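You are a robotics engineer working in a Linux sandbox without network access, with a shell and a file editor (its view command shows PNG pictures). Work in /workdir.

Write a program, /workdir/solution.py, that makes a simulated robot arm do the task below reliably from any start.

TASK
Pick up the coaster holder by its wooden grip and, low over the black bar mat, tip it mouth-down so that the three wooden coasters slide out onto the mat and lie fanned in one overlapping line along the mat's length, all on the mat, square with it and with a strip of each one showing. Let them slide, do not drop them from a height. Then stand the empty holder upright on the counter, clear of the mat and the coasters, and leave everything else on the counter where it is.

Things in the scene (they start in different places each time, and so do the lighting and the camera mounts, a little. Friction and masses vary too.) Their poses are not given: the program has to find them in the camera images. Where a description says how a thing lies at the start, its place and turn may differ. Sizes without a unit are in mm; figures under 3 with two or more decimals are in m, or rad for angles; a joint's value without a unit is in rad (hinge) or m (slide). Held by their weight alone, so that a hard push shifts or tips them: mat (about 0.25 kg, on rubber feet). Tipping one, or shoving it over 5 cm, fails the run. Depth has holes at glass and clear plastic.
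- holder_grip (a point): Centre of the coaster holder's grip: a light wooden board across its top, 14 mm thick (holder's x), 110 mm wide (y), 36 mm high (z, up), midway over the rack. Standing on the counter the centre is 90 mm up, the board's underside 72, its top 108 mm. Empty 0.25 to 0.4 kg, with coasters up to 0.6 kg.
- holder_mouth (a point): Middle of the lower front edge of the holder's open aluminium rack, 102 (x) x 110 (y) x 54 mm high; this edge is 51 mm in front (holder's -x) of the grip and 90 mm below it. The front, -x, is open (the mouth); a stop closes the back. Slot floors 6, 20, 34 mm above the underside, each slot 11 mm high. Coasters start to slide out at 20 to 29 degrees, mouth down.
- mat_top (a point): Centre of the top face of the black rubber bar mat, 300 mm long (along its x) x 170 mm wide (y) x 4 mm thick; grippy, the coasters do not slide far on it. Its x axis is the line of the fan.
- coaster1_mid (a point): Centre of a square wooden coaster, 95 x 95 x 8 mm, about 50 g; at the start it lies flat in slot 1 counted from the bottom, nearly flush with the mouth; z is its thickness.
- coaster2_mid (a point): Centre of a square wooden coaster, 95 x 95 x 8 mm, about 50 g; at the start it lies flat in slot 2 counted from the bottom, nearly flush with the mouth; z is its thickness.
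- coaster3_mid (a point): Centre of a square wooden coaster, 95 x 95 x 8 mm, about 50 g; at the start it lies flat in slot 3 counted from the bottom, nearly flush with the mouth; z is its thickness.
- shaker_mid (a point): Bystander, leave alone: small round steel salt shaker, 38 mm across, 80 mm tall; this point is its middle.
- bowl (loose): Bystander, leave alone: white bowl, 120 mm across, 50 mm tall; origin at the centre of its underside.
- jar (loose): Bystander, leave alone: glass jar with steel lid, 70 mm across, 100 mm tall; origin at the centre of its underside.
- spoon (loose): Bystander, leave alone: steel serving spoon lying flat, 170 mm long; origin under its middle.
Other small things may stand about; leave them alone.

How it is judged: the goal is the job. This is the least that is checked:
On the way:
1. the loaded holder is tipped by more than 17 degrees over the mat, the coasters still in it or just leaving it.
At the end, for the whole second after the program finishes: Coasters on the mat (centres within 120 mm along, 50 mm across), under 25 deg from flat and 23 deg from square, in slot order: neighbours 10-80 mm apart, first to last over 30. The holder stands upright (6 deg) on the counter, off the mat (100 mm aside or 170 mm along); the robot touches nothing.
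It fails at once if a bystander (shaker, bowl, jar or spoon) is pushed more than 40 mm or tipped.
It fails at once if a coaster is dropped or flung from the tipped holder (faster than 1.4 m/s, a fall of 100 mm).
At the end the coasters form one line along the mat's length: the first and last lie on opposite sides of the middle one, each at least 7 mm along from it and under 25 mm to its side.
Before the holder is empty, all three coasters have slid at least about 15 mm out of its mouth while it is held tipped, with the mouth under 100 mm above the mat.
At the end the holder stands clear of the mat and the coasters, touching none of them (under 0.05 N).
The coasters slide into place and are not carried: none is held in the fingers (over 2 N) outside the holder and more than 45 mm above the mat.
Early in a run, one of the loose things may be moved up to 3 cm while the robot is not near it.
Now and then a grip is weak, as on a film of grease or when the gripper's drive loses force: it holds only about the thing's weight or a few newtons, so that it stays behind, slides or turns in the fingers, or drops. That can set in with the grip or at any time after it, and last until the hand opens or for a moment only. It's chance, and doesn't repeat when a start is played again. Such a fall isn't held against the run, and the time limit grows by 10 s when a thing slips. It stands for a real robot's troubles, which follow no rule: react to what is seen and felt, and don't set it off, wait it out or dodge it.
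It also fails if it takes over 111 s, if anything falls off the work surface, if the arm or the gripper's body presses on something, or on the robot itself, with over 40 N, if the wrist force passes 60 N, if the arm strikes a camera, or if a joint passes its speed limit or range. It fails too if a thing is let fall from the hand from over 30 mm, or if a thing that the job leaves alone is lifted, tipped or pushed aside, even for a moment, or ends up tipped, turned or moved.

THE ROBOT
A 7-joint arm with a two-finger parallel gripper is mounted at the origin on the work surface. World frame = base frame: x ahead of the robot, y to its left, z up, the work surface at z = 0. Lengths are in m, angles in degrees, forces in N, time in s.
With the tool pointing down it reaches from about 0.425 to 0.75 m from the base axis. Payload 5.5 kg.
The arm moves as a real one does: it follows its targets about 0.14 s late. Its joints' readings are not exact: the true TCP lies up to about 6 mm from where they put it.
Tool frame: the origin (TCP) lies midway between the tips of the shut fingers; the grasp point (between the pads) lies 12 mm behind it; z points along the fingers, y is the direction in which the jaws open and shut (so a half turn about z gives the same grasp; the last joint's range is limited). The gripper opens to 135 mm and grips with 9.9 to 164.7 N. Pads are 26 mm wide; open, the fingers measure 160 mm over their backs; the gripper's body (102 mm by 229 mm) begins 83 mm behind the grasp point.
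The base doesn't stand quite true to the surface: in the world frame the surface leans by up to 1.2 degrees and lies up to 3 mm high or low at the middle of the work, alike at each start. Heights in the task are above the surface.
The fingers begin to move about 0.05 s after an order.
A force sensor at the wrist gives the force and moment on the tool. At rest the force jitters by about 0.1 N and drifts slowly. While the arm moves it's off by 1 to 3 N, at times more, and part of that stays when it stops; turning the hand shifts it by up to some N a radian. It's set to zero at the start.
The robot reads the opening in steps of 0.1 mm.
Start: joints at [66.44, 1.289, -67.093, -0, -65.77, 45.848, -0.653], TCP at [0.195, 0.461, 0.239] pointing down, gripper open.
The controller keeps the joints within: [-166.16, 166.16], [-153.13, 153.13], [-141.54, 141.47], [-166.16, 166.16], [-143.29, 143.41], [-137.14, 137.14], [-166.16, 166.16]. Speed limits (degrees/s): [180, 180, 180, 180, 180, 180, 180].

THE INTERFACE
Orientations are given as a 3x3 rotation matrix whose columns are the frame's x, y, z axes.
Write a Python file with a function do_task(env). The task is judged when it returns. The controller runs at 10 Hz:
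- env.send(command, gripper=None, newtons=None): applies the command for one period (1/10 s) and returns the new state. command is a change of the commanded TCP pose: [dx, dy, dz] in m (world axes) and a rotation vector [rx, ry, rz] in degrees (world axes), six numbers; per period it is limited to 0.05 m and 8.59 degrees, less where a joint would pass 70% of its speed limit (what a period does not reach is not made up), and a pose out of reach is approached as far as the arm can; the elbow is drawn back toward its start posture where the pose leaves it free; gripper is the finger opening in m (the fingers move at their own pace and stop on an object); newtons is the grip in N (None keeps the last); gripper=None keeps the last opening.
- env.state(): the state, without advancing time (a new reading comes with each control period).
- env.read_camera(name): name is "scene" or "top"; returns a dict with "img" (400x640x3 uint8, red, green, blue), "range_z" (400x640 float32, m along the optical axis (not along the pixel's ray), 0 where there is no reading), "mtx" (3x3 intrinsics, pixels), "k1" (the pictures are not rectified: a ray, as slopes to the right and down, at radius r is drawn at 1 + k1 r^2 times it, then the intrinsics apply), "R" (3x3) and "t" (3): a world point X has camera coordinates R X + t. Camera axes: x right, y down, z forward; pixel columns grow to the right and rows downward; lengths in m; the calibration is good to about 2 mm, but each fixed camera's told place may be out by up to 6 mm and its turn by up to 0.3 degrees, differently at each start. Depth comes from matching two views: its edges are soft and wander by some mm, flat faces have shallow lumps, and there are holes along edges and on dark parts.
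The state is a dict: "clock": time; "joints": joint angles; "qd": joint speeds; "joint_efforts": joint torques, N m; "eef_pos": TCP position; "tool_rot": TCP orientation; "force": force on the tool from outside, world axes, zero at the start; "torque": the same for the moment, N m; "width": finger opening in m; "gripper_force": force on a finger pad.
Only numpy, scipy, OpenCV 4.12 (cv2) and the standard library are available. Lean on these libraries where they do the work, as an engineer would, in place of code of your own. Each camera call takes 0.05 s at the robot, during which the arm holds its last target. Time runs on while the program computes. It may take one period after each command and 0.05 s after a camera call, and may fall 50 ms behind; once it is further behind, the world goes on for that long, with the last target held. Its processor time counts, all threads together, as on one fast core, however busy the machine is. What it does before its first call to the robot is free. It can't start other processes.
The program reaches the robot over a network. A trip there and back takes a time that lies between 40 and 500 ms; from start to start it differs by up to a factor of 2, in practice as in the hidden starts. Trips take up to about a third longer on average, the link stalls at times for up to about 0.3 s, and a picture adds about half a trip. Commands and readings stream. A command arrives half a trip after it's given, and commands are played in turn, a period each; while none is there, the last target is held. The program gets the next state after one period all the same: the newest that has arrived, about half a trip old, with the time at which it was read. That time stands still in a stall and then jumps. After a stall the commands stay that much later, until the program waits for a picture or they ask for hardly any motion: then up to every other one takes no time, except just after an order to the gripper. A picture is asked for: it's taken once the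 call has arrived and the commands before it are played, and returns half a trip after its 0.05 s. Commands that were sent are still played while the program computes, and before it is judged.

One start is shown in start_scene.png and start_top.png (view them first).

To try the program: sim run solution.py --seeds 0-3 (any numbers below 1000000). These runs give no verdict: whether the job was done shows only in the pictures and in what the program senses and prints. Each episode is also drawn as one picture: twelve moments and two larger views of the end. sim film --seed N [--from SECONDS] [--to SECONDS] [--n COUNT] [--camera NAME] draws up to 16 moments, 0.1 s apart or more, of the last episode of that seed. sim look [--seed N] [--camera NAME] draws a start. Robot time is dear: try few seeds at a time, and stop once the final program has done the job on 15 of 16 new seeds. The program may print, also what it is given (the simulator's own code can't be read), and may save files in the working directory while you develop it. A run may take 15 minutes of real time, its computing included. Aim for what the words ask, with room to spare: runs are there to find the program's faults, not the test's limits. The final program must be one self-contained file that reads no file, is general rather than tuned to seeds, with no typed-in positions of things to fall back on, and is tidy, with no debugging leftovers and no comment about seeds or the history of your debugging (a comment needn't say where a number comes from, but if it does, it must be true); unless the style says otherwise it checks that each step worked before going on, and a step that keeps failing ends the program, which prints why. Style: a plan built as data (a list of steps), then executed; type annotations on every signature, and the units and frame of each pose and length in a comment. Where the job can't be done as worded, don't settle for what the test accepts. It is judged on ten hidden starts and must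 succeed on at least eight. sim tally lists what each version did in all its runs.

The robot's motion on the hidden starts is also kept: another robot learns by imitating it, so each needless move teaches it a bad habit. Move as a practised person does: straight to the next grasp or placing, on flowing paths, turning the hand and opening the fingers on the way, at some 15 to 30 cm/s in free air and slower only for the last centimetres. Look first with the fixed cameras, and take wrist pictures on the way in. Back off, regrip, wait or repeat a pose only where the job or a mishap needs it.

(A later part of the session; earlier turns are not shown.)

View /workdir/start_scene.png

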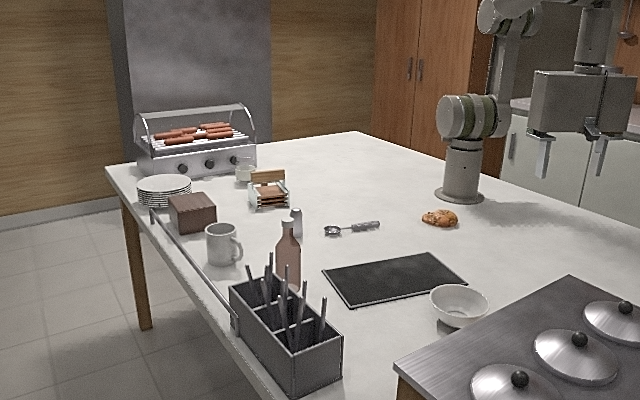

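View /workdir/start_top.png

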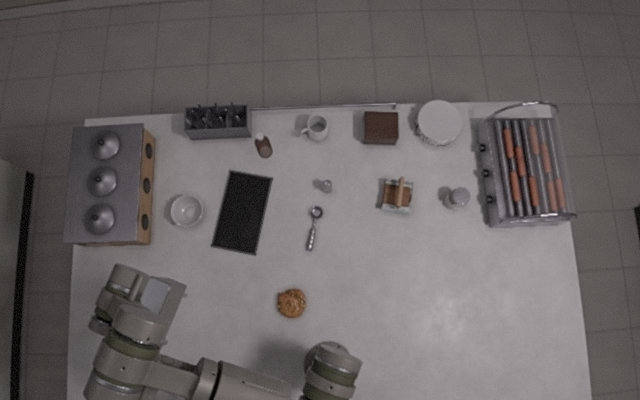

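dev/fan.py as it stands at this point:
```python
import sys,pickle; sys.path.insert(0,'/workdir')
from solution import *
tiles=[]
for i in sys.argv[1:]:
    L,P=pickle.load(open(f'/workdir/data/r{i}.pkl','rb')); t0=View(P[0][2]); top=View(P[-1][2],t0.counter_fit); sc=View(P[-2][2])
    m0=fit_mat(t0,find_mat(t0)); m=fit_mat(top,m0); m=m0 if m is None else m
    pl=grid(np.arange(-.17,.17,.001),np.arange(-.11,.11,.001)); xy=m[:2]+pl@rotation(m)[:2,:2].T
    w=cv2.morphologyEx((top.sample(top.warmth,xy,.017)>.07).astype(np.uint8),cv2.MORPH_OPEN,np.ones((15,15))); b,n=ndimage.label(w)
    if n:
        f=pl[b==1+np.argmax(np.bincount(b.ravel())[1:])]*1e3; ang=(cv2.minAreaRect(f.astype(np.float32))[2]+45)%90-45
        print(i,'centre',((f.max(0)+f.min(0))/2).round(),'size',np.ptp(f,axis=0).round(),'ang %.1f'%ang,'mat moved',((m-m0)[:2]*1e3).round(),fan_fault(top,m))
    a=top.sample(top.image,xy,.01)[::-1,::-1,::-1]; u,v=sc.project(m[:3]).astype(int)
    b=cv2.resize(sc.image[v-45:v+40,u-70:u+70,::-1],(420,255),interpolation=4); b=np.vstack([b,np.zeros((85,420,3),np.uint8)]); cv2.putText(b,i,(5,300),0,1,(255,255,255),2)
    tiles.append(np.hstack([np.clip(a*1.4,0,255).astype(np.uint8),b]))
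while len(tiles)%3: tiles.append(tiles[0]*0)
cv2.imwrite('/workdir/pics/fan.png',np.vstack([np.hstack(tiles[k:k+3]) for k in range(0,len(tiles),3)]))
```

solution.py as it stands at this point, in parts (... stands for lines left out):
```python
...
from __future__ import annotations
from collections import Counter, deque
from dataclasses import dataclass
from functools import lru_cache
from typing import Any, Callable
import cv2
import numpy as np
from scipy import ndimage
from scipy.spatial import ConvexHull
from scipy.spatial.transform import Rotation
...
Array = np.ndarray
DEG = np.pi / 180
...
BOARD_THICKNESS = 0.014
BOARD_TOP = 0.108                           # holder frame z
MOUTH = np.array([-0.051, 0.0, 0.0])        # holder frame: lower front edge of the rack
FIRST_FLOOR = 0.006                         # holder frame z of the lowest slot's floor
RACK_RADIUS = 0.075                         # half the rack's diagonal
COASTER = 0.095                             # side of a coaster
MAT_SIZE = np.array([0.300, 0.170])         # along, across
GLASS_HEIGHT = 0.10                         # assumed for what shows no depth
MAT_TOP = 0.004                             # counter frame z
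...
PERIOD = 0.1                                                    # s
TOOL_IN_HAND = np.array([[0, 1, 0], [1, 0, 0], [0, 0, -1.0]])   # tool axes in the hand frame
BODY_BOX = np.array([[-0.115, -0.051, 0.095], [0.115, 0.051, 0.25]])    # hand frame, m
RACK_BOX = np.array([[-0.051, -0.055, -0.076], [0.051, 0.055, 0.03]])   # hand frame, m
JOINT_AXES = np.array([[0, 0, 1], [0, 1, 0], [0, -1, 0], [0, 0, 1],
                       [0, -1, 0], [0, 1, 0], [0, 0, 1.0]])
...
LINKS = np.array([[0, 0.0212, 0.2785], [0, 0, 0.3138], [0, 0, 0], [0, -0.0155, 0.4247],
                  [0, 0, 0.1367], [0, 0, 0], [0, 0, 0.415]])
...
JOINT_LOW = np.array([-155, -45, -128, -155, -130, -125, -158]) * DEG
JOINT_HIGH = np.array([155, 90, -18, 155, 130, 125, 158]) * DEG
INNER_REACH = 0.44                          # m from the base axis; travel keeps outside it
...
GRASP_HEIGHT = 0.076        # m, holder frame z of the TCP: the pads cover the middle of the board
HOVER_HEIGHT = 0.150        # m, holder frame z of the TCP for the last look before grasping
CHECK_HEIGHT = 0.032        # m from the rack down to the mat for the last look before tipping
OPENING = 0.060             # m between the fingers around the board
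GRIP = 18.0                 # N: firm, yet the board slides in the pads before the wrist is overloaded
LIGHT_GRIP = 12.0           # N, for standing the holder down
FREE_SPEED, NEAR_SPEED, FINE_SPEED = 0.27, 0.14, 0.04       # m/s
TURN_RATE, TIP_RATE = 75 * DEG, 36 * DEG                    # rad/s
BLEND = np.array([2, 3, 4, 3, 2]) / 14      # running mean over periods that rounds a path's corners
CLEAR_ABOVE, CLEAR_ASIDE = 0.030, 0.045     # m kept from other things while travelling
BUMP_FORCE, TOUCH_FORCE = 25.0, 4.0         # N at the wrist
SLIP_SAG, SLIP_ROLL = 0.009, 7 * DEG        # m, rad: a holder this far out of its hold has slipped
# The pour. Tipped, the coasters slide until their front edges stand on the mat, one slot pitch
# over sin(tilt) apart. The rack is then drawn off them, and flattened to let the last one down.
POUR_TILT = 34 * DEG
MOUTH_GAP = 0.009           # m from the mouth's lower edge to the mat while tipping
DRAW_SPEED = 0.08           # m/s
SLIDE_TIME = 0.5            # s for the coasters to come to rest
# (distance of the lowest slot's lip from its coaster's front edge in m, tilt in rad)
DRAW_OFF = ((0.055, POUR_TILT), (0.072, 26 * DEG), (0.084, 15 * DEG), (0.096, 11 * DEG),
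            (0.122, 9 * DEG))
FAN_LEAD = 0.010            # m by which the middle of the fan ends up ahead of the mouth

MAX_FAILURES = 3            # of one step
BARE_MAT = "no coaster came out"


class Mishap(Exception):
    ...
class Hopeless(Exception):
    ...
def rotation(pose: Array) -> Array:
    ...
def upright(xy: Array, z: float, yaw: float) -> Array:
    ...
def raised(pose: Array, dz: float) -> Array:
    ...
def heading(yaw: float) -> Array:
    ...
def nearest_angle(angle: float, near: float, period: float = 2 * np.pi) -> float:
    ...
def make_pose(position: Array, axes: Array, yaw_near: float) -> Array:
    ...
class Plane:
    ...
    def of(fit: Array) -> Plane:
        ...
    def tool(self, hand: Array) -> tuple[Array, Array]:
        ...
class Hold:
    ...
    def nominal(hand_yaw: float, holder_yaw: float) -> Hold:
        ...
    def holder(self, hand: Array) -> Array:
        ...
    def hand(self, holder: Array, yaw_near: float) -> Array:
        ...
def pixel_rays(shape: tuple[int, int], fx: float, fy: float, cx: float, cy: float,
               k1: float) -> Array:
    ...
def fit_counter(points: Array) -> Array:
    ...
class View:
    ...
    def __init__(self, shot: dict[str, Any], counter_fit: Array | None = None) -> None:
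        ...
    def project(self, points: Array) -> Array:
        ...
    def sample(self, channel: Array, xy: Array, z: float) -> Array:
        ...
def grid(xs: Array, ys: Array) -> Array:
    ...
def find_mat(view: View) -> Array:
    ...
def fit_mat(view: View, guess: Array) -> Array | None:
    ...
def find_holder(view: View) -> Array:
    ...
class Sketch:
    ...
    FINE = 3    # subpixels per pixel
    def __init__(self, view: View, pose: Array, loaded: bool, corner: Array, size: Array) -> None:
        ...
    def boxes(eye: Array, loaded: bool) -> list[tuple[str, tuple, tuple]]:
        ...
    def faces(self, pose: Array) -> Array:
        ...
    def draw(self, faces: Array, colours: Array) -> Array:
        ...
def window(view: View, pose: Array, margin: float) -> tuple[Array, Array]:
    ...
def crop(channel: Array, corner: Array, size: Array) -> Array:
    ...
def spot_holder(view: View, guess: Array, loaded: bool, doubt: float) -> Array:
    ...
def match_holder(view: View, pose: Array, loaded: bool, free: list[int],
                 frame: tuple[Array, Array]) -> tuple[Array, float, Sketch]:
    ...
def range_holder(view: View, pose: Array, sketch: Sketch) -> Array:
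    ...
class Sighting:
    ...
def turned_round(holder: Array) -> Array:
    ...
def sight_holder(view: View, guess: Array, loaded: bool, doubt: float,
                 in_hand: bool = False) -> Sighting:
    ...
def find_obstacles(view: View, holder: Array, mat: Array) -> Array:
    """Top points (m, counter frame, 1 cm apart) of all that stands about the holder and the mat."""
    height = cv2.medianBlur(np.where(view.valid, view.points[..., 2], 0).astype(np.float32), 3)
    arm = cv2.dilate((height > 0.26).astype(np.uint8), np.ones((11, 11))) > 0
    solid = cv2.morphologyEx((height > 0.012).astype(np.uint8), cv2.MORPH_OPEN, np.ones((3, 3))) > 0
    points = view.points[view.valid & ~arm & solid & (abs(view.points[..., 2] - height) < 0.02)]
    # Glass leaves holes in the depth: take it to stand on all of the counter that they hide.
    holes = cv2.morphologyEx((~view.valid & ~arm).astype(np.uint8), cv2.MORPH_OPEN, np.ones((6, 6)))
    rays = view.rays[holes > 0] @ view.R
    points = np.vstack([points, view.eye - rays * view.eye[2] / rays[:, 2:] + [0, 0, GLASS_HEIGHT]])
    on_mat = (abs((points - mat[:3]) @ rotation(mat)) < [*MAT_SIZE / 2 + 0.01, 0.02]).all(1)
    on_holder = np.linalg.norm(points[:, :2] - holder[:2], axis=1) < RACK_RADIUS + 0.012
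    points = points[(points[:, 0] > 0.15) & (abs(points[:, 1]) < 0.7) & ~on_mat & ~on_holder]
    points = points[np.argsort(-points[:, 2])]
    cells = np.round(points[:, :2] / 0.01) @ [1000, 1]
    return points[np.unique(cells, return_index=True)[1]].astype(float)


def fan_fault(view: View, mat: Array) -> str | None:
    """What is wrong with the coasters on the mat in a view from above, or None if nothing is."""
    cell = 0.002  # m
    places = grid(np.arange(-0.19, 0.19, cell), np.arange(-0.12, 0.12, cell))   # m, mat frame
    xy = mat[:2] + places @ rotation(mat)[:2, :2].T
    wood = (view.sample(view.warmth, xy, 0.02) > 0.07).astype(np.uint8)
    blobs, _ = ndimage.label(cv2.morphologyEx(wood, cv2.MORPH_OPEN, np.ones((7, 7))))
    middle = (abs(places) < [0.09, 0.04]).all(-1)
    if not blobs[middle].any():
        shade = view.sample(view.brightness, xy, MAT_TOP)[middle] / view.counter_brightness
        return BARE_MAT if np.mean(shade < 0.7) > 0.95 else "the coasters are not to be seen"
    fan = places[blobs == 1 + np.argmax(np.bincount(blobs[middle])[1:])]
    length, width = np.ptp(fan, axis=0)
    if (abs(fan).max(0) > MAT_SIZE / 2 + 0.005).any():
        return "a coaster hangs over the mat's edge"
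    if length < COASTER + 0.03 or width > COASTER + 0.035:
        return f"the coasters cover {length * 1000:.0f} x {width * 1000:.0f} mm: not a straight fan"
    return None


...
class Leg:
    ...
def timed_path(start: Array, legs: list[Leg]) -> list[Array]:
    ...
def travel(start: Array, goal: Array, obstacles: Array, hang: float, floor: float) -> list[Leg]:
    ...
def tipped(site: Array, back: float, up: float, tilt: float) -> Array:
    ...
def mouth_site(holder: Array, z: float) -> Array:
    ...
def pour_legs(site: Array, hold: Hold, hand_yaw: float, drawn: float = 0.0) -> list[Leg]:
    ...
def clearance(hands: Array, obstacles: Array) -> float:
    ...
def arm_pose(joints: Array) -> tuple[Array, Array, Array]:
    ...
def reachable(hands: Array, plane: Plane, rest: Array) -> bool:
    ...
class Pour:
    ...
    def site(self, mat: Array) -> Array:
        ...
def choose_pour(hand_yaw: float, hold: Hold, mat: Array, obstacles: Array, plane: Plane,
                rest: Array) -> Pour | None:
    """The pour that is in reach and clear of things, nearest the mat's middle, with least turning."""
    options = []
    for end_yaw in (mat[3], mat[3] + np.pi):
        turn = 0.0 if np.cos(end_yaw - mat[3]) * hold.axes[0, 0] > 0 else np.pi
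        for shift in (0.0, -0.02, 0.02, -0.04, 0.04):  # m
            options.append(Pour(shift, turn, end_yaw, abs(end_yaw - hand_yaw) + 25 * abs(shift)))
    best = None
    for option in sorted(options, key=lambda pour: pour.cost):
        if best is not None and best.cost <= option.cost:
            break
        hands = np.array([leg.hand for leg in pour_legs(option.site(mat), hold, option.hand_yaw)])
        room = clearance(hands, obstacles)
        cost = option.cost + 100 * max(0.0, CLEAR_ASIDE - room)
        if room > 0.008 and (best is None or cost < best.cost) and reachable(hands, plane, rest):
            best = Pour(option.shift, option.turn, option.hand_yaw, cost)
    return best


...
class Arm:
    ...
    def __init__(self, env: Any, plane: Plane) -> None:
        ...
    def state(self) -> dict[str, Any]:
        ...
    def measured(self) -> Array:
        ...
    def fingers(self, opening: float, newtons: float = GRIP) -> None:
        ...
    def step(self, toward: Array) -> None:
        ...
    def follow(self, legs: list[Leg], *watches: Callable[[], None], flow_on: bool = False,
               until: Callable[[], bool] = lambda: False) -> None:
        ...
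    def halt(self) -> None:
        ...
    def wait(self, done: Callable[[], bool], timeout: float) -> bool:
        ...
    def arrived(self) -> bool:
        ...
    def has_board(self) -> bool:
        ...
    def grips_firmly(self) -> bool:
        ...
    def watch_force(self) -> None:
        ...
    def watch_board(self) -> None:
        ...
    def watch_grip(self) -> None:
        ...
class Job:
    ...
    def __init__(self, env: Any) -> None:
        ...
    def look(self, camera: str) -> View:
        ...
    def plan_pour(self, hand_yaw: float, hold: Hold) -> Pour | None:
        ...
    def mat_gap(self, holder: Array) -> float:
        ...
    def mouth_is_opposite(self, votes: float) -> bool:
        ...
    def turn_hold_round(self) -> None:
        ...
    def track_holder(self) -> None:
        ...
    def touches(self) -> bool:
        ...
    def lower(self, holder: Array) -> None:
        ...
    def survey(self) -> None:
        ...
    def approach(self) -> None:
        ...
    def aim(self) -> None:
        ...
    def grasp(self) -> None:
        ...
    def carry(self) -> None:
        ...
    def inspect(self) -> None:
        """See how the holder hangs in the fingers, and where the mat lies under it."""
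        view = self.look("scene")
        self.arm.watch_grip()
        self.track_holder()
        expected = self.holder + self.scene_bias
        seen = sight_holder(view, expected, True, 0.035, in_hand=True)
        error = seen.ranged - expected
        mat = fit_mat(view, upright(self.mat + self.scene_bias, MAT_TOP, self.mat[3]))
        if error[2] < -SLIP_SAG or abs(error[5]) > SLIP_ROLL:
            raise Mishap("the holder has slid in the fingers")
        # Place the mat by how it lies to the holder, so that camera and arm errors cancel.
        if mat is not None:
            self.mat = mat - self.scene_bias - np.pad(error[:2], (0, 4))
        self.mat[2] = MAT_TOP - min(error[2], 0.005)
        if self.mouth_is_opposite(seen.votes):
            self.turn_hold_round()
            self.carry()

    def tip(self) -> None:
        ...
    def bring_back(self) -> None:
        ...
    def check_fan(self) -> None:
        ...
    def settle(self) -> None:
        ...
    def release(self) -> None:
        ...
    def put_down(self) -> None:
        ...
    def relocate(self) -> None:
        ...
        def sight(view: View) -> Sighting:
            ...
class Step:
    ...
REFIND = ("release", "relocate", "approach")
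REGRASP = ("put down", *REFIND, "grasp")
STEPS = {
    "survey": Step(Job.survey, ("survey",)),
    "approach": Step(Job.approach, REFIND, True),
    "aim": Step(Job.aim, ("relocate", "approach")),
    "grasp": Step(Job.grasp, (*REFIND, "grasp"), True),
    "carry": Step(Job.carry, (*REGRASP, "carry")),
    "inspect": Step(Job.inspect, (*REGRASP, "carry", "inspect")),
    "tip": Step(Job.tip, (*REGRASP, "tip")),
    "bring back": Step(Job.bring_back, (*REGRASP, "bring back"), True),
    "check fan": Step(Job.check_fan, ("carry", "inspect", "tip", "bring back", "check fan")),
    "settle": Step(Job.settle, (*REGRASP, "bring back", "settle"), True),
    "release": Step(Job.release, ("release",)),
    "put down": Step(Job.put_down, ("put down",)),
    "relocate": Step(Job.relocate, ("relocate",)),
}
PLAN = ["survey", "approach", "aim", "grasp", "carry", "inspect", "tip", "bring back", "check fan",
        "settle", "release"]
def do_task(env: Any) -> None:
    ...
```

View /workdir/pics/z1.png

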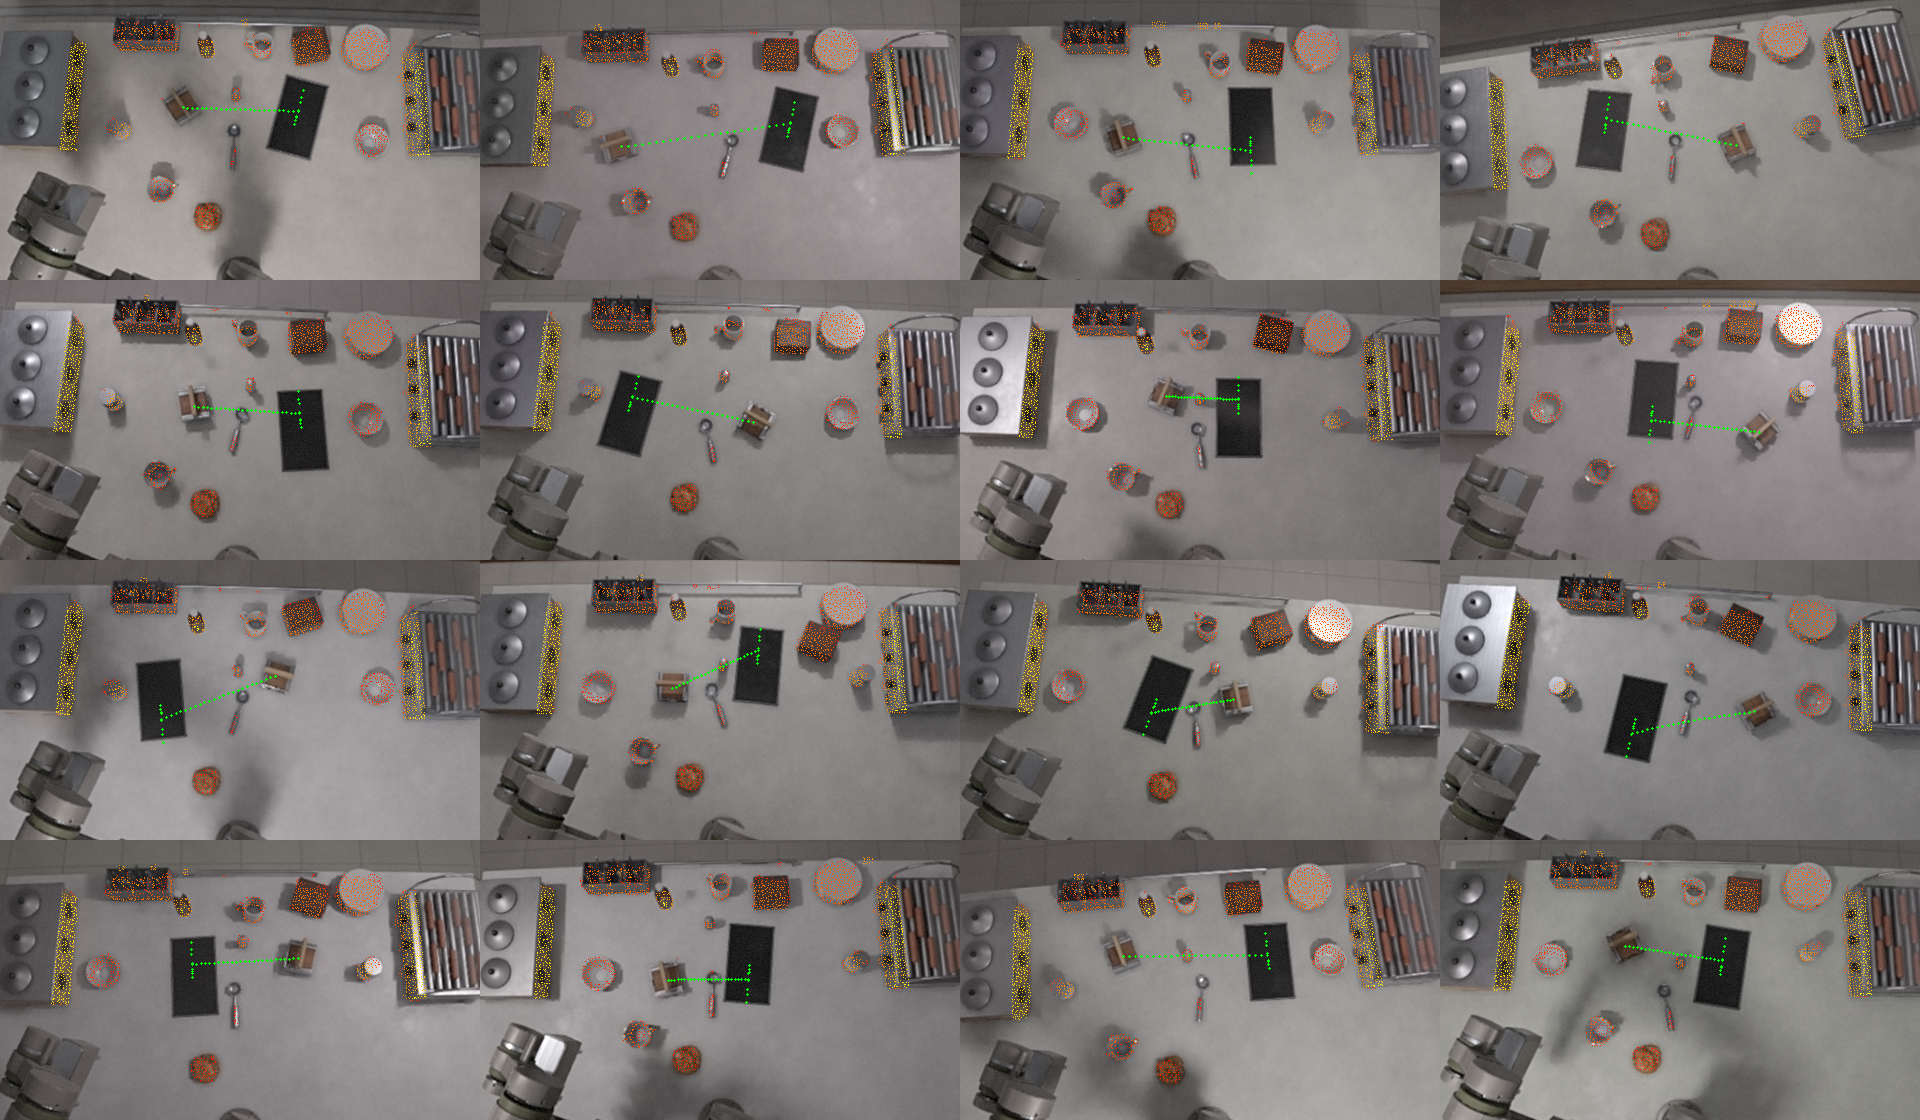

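```bash
cd /workdir; cat > dev/ed.py <<'E'
s=open('/workdir/solution.py').read()
def rep(a,b):
    global s
    assert s.count(a)==1,(s.count(a),a)
    s=s.replace(a,b)
def between(a,b,new):
    global s
    i=s.index(a); j=s.index(b,i) if b else len(s); s=s[:i]+new+s[j:]
def save(): open('/workdir/solution.py','w').write(s)
E
cd dev; python3 - <<'E'
from ed import *
rep("RACK_RADIUS + 0.012\n","RACK_RADIUS + 0.025\n")
rep("(0.096, 11 * DEG),\n            (0.122, 9 * DEG))","(0.096, 11 * DEG),\n            (0.112, 11 * DEG))")
rep("(0.0, -0.02, 0.02, -0.04, 0.04)","(0.0, -0.02, 0.02, -0.04, 0.04, -0.055, 0.055)")
rep("25 * abs(shift)","700 * shift ** 2")
rep("100 * max(0.0, CLEAR_ASIDE - room)","4000 * max(0.0, CLEAR_ASIDE - room) ** 2")
rep('''        if mat is not None:
            self.mat = mat - self.scene_bias - np.pad(error[:2], (0, 4))
        self.mat[2] = MAT_TOP - min(error[2], 0.005)
        if self.mouth_is_opposite(seen.votes):
            self.turn_hold_round()
            self.carry()
''','''        before = self.mat.copy()
        if mat is not None:
            self.mat = mat - self.scene_bias - np.pad(error[:2], (0, 4))
        self.mat[2] = MAT_TOP - min(error[2], 0.005)
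        if self.mouth_is_opposite(seen.votes):
            self.turn_hold_round()
            self.carry()
        elif np.linalg.norm((self.mat - before)[:2]) > 0.012:
            pour = self.plan_pour(self.arm.hand[3], self.hold)
            if pour is not None and pour.turn == self.pour.turn:
                self.pour = pour
            else:
                self.carry()
''')
rep('''    wood = (view.sample(view.warmth, xy, 0.02) > 0.07).astype(np.uint8)
''','''    glow = view.sample(view.warmth * view.brightness, xy, 0.02) / view.counter_brightness
    wood = (glow > max(0.025, 0.5 * np.percentile(glow, 90))).astype(np.uint8)
''')
save()
E
sed -i 's/w=cv2.morphologyEx((top.sample(top.warmth,xy,.017)>.07)/gl=top.sample(top.warmth*top.brightness,xy,.017)\/top.counter_brightness; w=cv2.morphologyEx((gl>.5*np.percentile(gl,90))/' fan.py
cd ..; OMP_NUM_THREADS=1 python3 dev/t3.py | cut -d']' -f3 | paste - - ; python3 dev/fan.py 0;  cat solution.py dev/wrap.py > dev/run.py; for s in 0 4 9 21; do sim run dev/run.py --seeds $s; done; python3 dev/fan.py 0 1 2 3 4
```

View /workdir/pics/fan.png

```text
 pour -0.04 3 turn -58 room 45 grasp room 94 carry h 109 True True	 pour -0.04 0 turn -22 room 31 grasp room 77 carry h 112 True True
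 pour -0.02 0 turn -10 room 35 grasp room 97 carry h 50 True True	 pour 0.0 0 turn -4 room 57 grasp room 85 carry h 50 True True
 pour 0.0 0 turn 23 room 67 grasp room 107 carry h 117 True True	 pour -0.04 0 turn -36 room 47 grasp room 63 carry h 112 True True
 pour -0.02 0 turn -126 room 45 grasp room 124 carry h 118 True True	 pour -0.02 0 turn 59 room 35 grasp room 89 carry h 115 True True
 pour 0.02 0 turn 9 room 80 grasp room 51 carry h 114 True True	 pour -0.04 0 turn -61 room 34 grasp room 62 carry h 130 True True
 pour 0.0 0 turn 46 room 42 grasp room 118 carry h 107 True True	 pour -0.04 0 turn 37 room 36 grasp room 69 carry h 115 True True
 pour -0.02 0 turn 1 room 37 grasp room 56 carry h 115 True True	 pour 0.0 3 turn 80 room 86 grasp room 95 carry h 109 True True
 pour -0.055 0 turn -32 room 40 grasp room 130 carry h 111 True True	 pour 0.0 0 turn 75 room 60 grasp room 56 carry h 138 True True
 pour 0.0 0 turn -2 room 78 grasp room 46 carry h 111 True True	 pour -0.04 3 turn -97 room 101 grasp room 101 carry h 54 True True
 pour -0.055 3 turn 41 room 120 grasp room 107 carry h 111 True True	 pour -0.055 3 turn -31 room 103 grasp room 73 carry h 51 True True
 pour -0.04 3 turn 71 room 113 grasp room 71 carry h 55 True True	 pour -0.02 0 turn -119 room 25 grasp room 134 carry h 115 True True
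 pour 0.0 0 turn 82 room 92 grasp room 110 carry h 112 True True	 pour 0.0 0 turn 15 room 59 grasp room 112 carry h 73 True True
 pour 0.0 0 turn -70 room 71 grasp room 55 carry h 115 True True	 pour -0.02 3 turn -44 room 83 grasp room 129 carry h 60 True True
 pour -0.02 3 turn 22 room 70 grasp room 69 carry h 108 True True	 pour 0.0 0 turn -183 room 49 grasp room 115 carry h 111 True True
 pour 0.0 3 turn 59 room 79 grasp room 55 carry h 109 True True	 pour 0.0 3 turn -39 room 114 grasp room 96 carry h 50 True True
 pour 0.0 0 turn -74 room 38 grasp room 117 carry h 114 True True	 pour 0.0 3 turn 71 room 66 grasp room 92 carry h 64 True True
 pour -0.04 0 turn -109 room 38 grasp room 76 carry h 114 True True	 pour -0.02 0 turn -35 room 42 grasp room 105 carry h 113 True True
0 centre [-31.  14.] size [145.  99.] ang 0.0 mat moved [16. 10.] None
seed 0: ran (19.16 s, 0.06 s of it while the program computed)
  peaks (forces smoothed over 0.04 s; joint_speed as a share of its limit): {'wrist_N': 13.87, 'joint_speed': 0.35}
  printed:
      aim [-0.1 -0.7  0.   0.2  0.   0. ] z 0.8 votes 330 prior 381
      inspect [ 0.7 -2.2  8.1 -0.6  0.   0.5] z 50.9 votes 212 prior 356
    Done: the fan is laid and the holder stands.
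    log 1 | survey 0.7, approach 4.3, aim 4.7, grasp 6.1, carry 8.7, inspect 9.1, tip 12.2, bring back 15.3, check fan 15.7, settle 15.7, release 16.9
     pour Pour(shift=-0.04, turn=3.141592653589793, hand_yaw=np.float64(-0.2869386109534813), cost=np.float64(2.133399608179265)) [615.1 132.4  -1.  -17.8   0.    0. ]
seed 0 drawn, picture: /workdir/pics/film_37_0.png
1 run
seed 4: ran (21.74 s, 0.09 s of it while the program computed)
  peaks (forces smoothed over 0.04 s; joint_speed as a share of its limit): {'wrist_N': 15.45, 'joint_speed': 0.4}
  printed:
      aim [0.2 0.2 0.  0.4 0.  0. ] z -0.4 votes 17 prior 16
      inspect [-1.5 -4.3  5.8 -0.7  0.  -0.6] z 44.4 votes -185 prior 16
    Done: the fan is laid and the holder stands.
    log 2 | survey 0.7, approach 4.0, aim 4.5, grasp 5.9, carry 8.4, inspect 11.8, tip 14.9, bring back 17.8, check fan 18.2, settle 18.4, release 19.6
     pour Pour(shift=0.0, turn=0.0, hand_yaw=np.float64(-0.2606023787445859), cost=np.float64(3.141592653589793)) [709.  118.9  -1.  -14.9   0.    0. ]
seed 4 drawn, picture: /workdir/pics/film_38_4.png
1 run
seed 9: ran (19.25 s, 0.17 s of it while the program computed)
  peaks (forces smoothed over 0.04 s; joint_speed as a share of its limit): {'wrist_N': 25.15, 'joint_speed': 0.32}
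  printed:
      aim [ 0.1  0.5  0.  -0.1  0.   0. ] z -0.8 votes 748 prior 971
      inspect [ 2.3 10.7 -3.2 -1.   0.   0.9] z 35.1 votes 161 prior 859
    Done: the fan is laid and the holder stands.
    log 3 | survey 0.9, approach 3.4, aim 3.9, grasp 5.3, carry 8.2, inspect 8.8, tip 11.8, bring back 15.2, check fan 15.6, settle 15.6, release 16.9
     pour Pour(shift=-0.04, turn=0.0, hand_yaw=np.float64(0.16514872741851547), cost=np.float64(2.619200403902698)) [ 619.3 -141.6    7.2    9.5    0.     0. ]
seed 9 drawn, picture: /workdir/pics/film_39_9.png
1 run
seed 21: ran (21.7 s, 0.29 s of it while the program computed)
  peaks (forces smoothed over 0.04 s; joint_speed as a share of its limit): {'wrist_N': 19.0, 'joint_speed': 0.48}
  printed:
      aim [-1.   0.1  0.   0.2  0.   0. ] z -1.9 votes 265 prior 262
      inspect [ 3.5  6.3  5.5  1.1  0.  -0.3] z 44.4 votes 113 prior 264
    Done: the fan is laid and the holder stands.
    log 4 | survey 1.1, approach 4.4, aim 5.0, grasp 6.6, carry 9.4, inspect 10.1, tip 13.2, bring back 17.2, check fan 17.8, settle 17.8, release 19.0
     pour Pour(shift=-0.055, turn=0.0, hand_yaw=np.float64(-0.24497848985757287), cost=np.float64(2.2078717090324265)) [633.8 235.7  -1.  -14.    0.    0. ]
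seed 21 drawn, picture: /workdir/pics/film_40_21.png
1 run
0 centre [-31.  14.] size [145.  99.] ang 0.0 mat moved [16. 10.] None
1 centre [-58.  13.] size [155. 101.] ang -1.6 mat moved [  4. -16.] None
2 centre [19. 13.] size [147. 101.] ang 0.0 mat moved [18. -8.] None
3 centre [-62.  -1.] size [176. 101.] ang 0.6 mat moved [22.  8.] None
4 centre [-45.  13.] size [154.  99.] ang 0.0 mat moved [ 16. -26.] None
```

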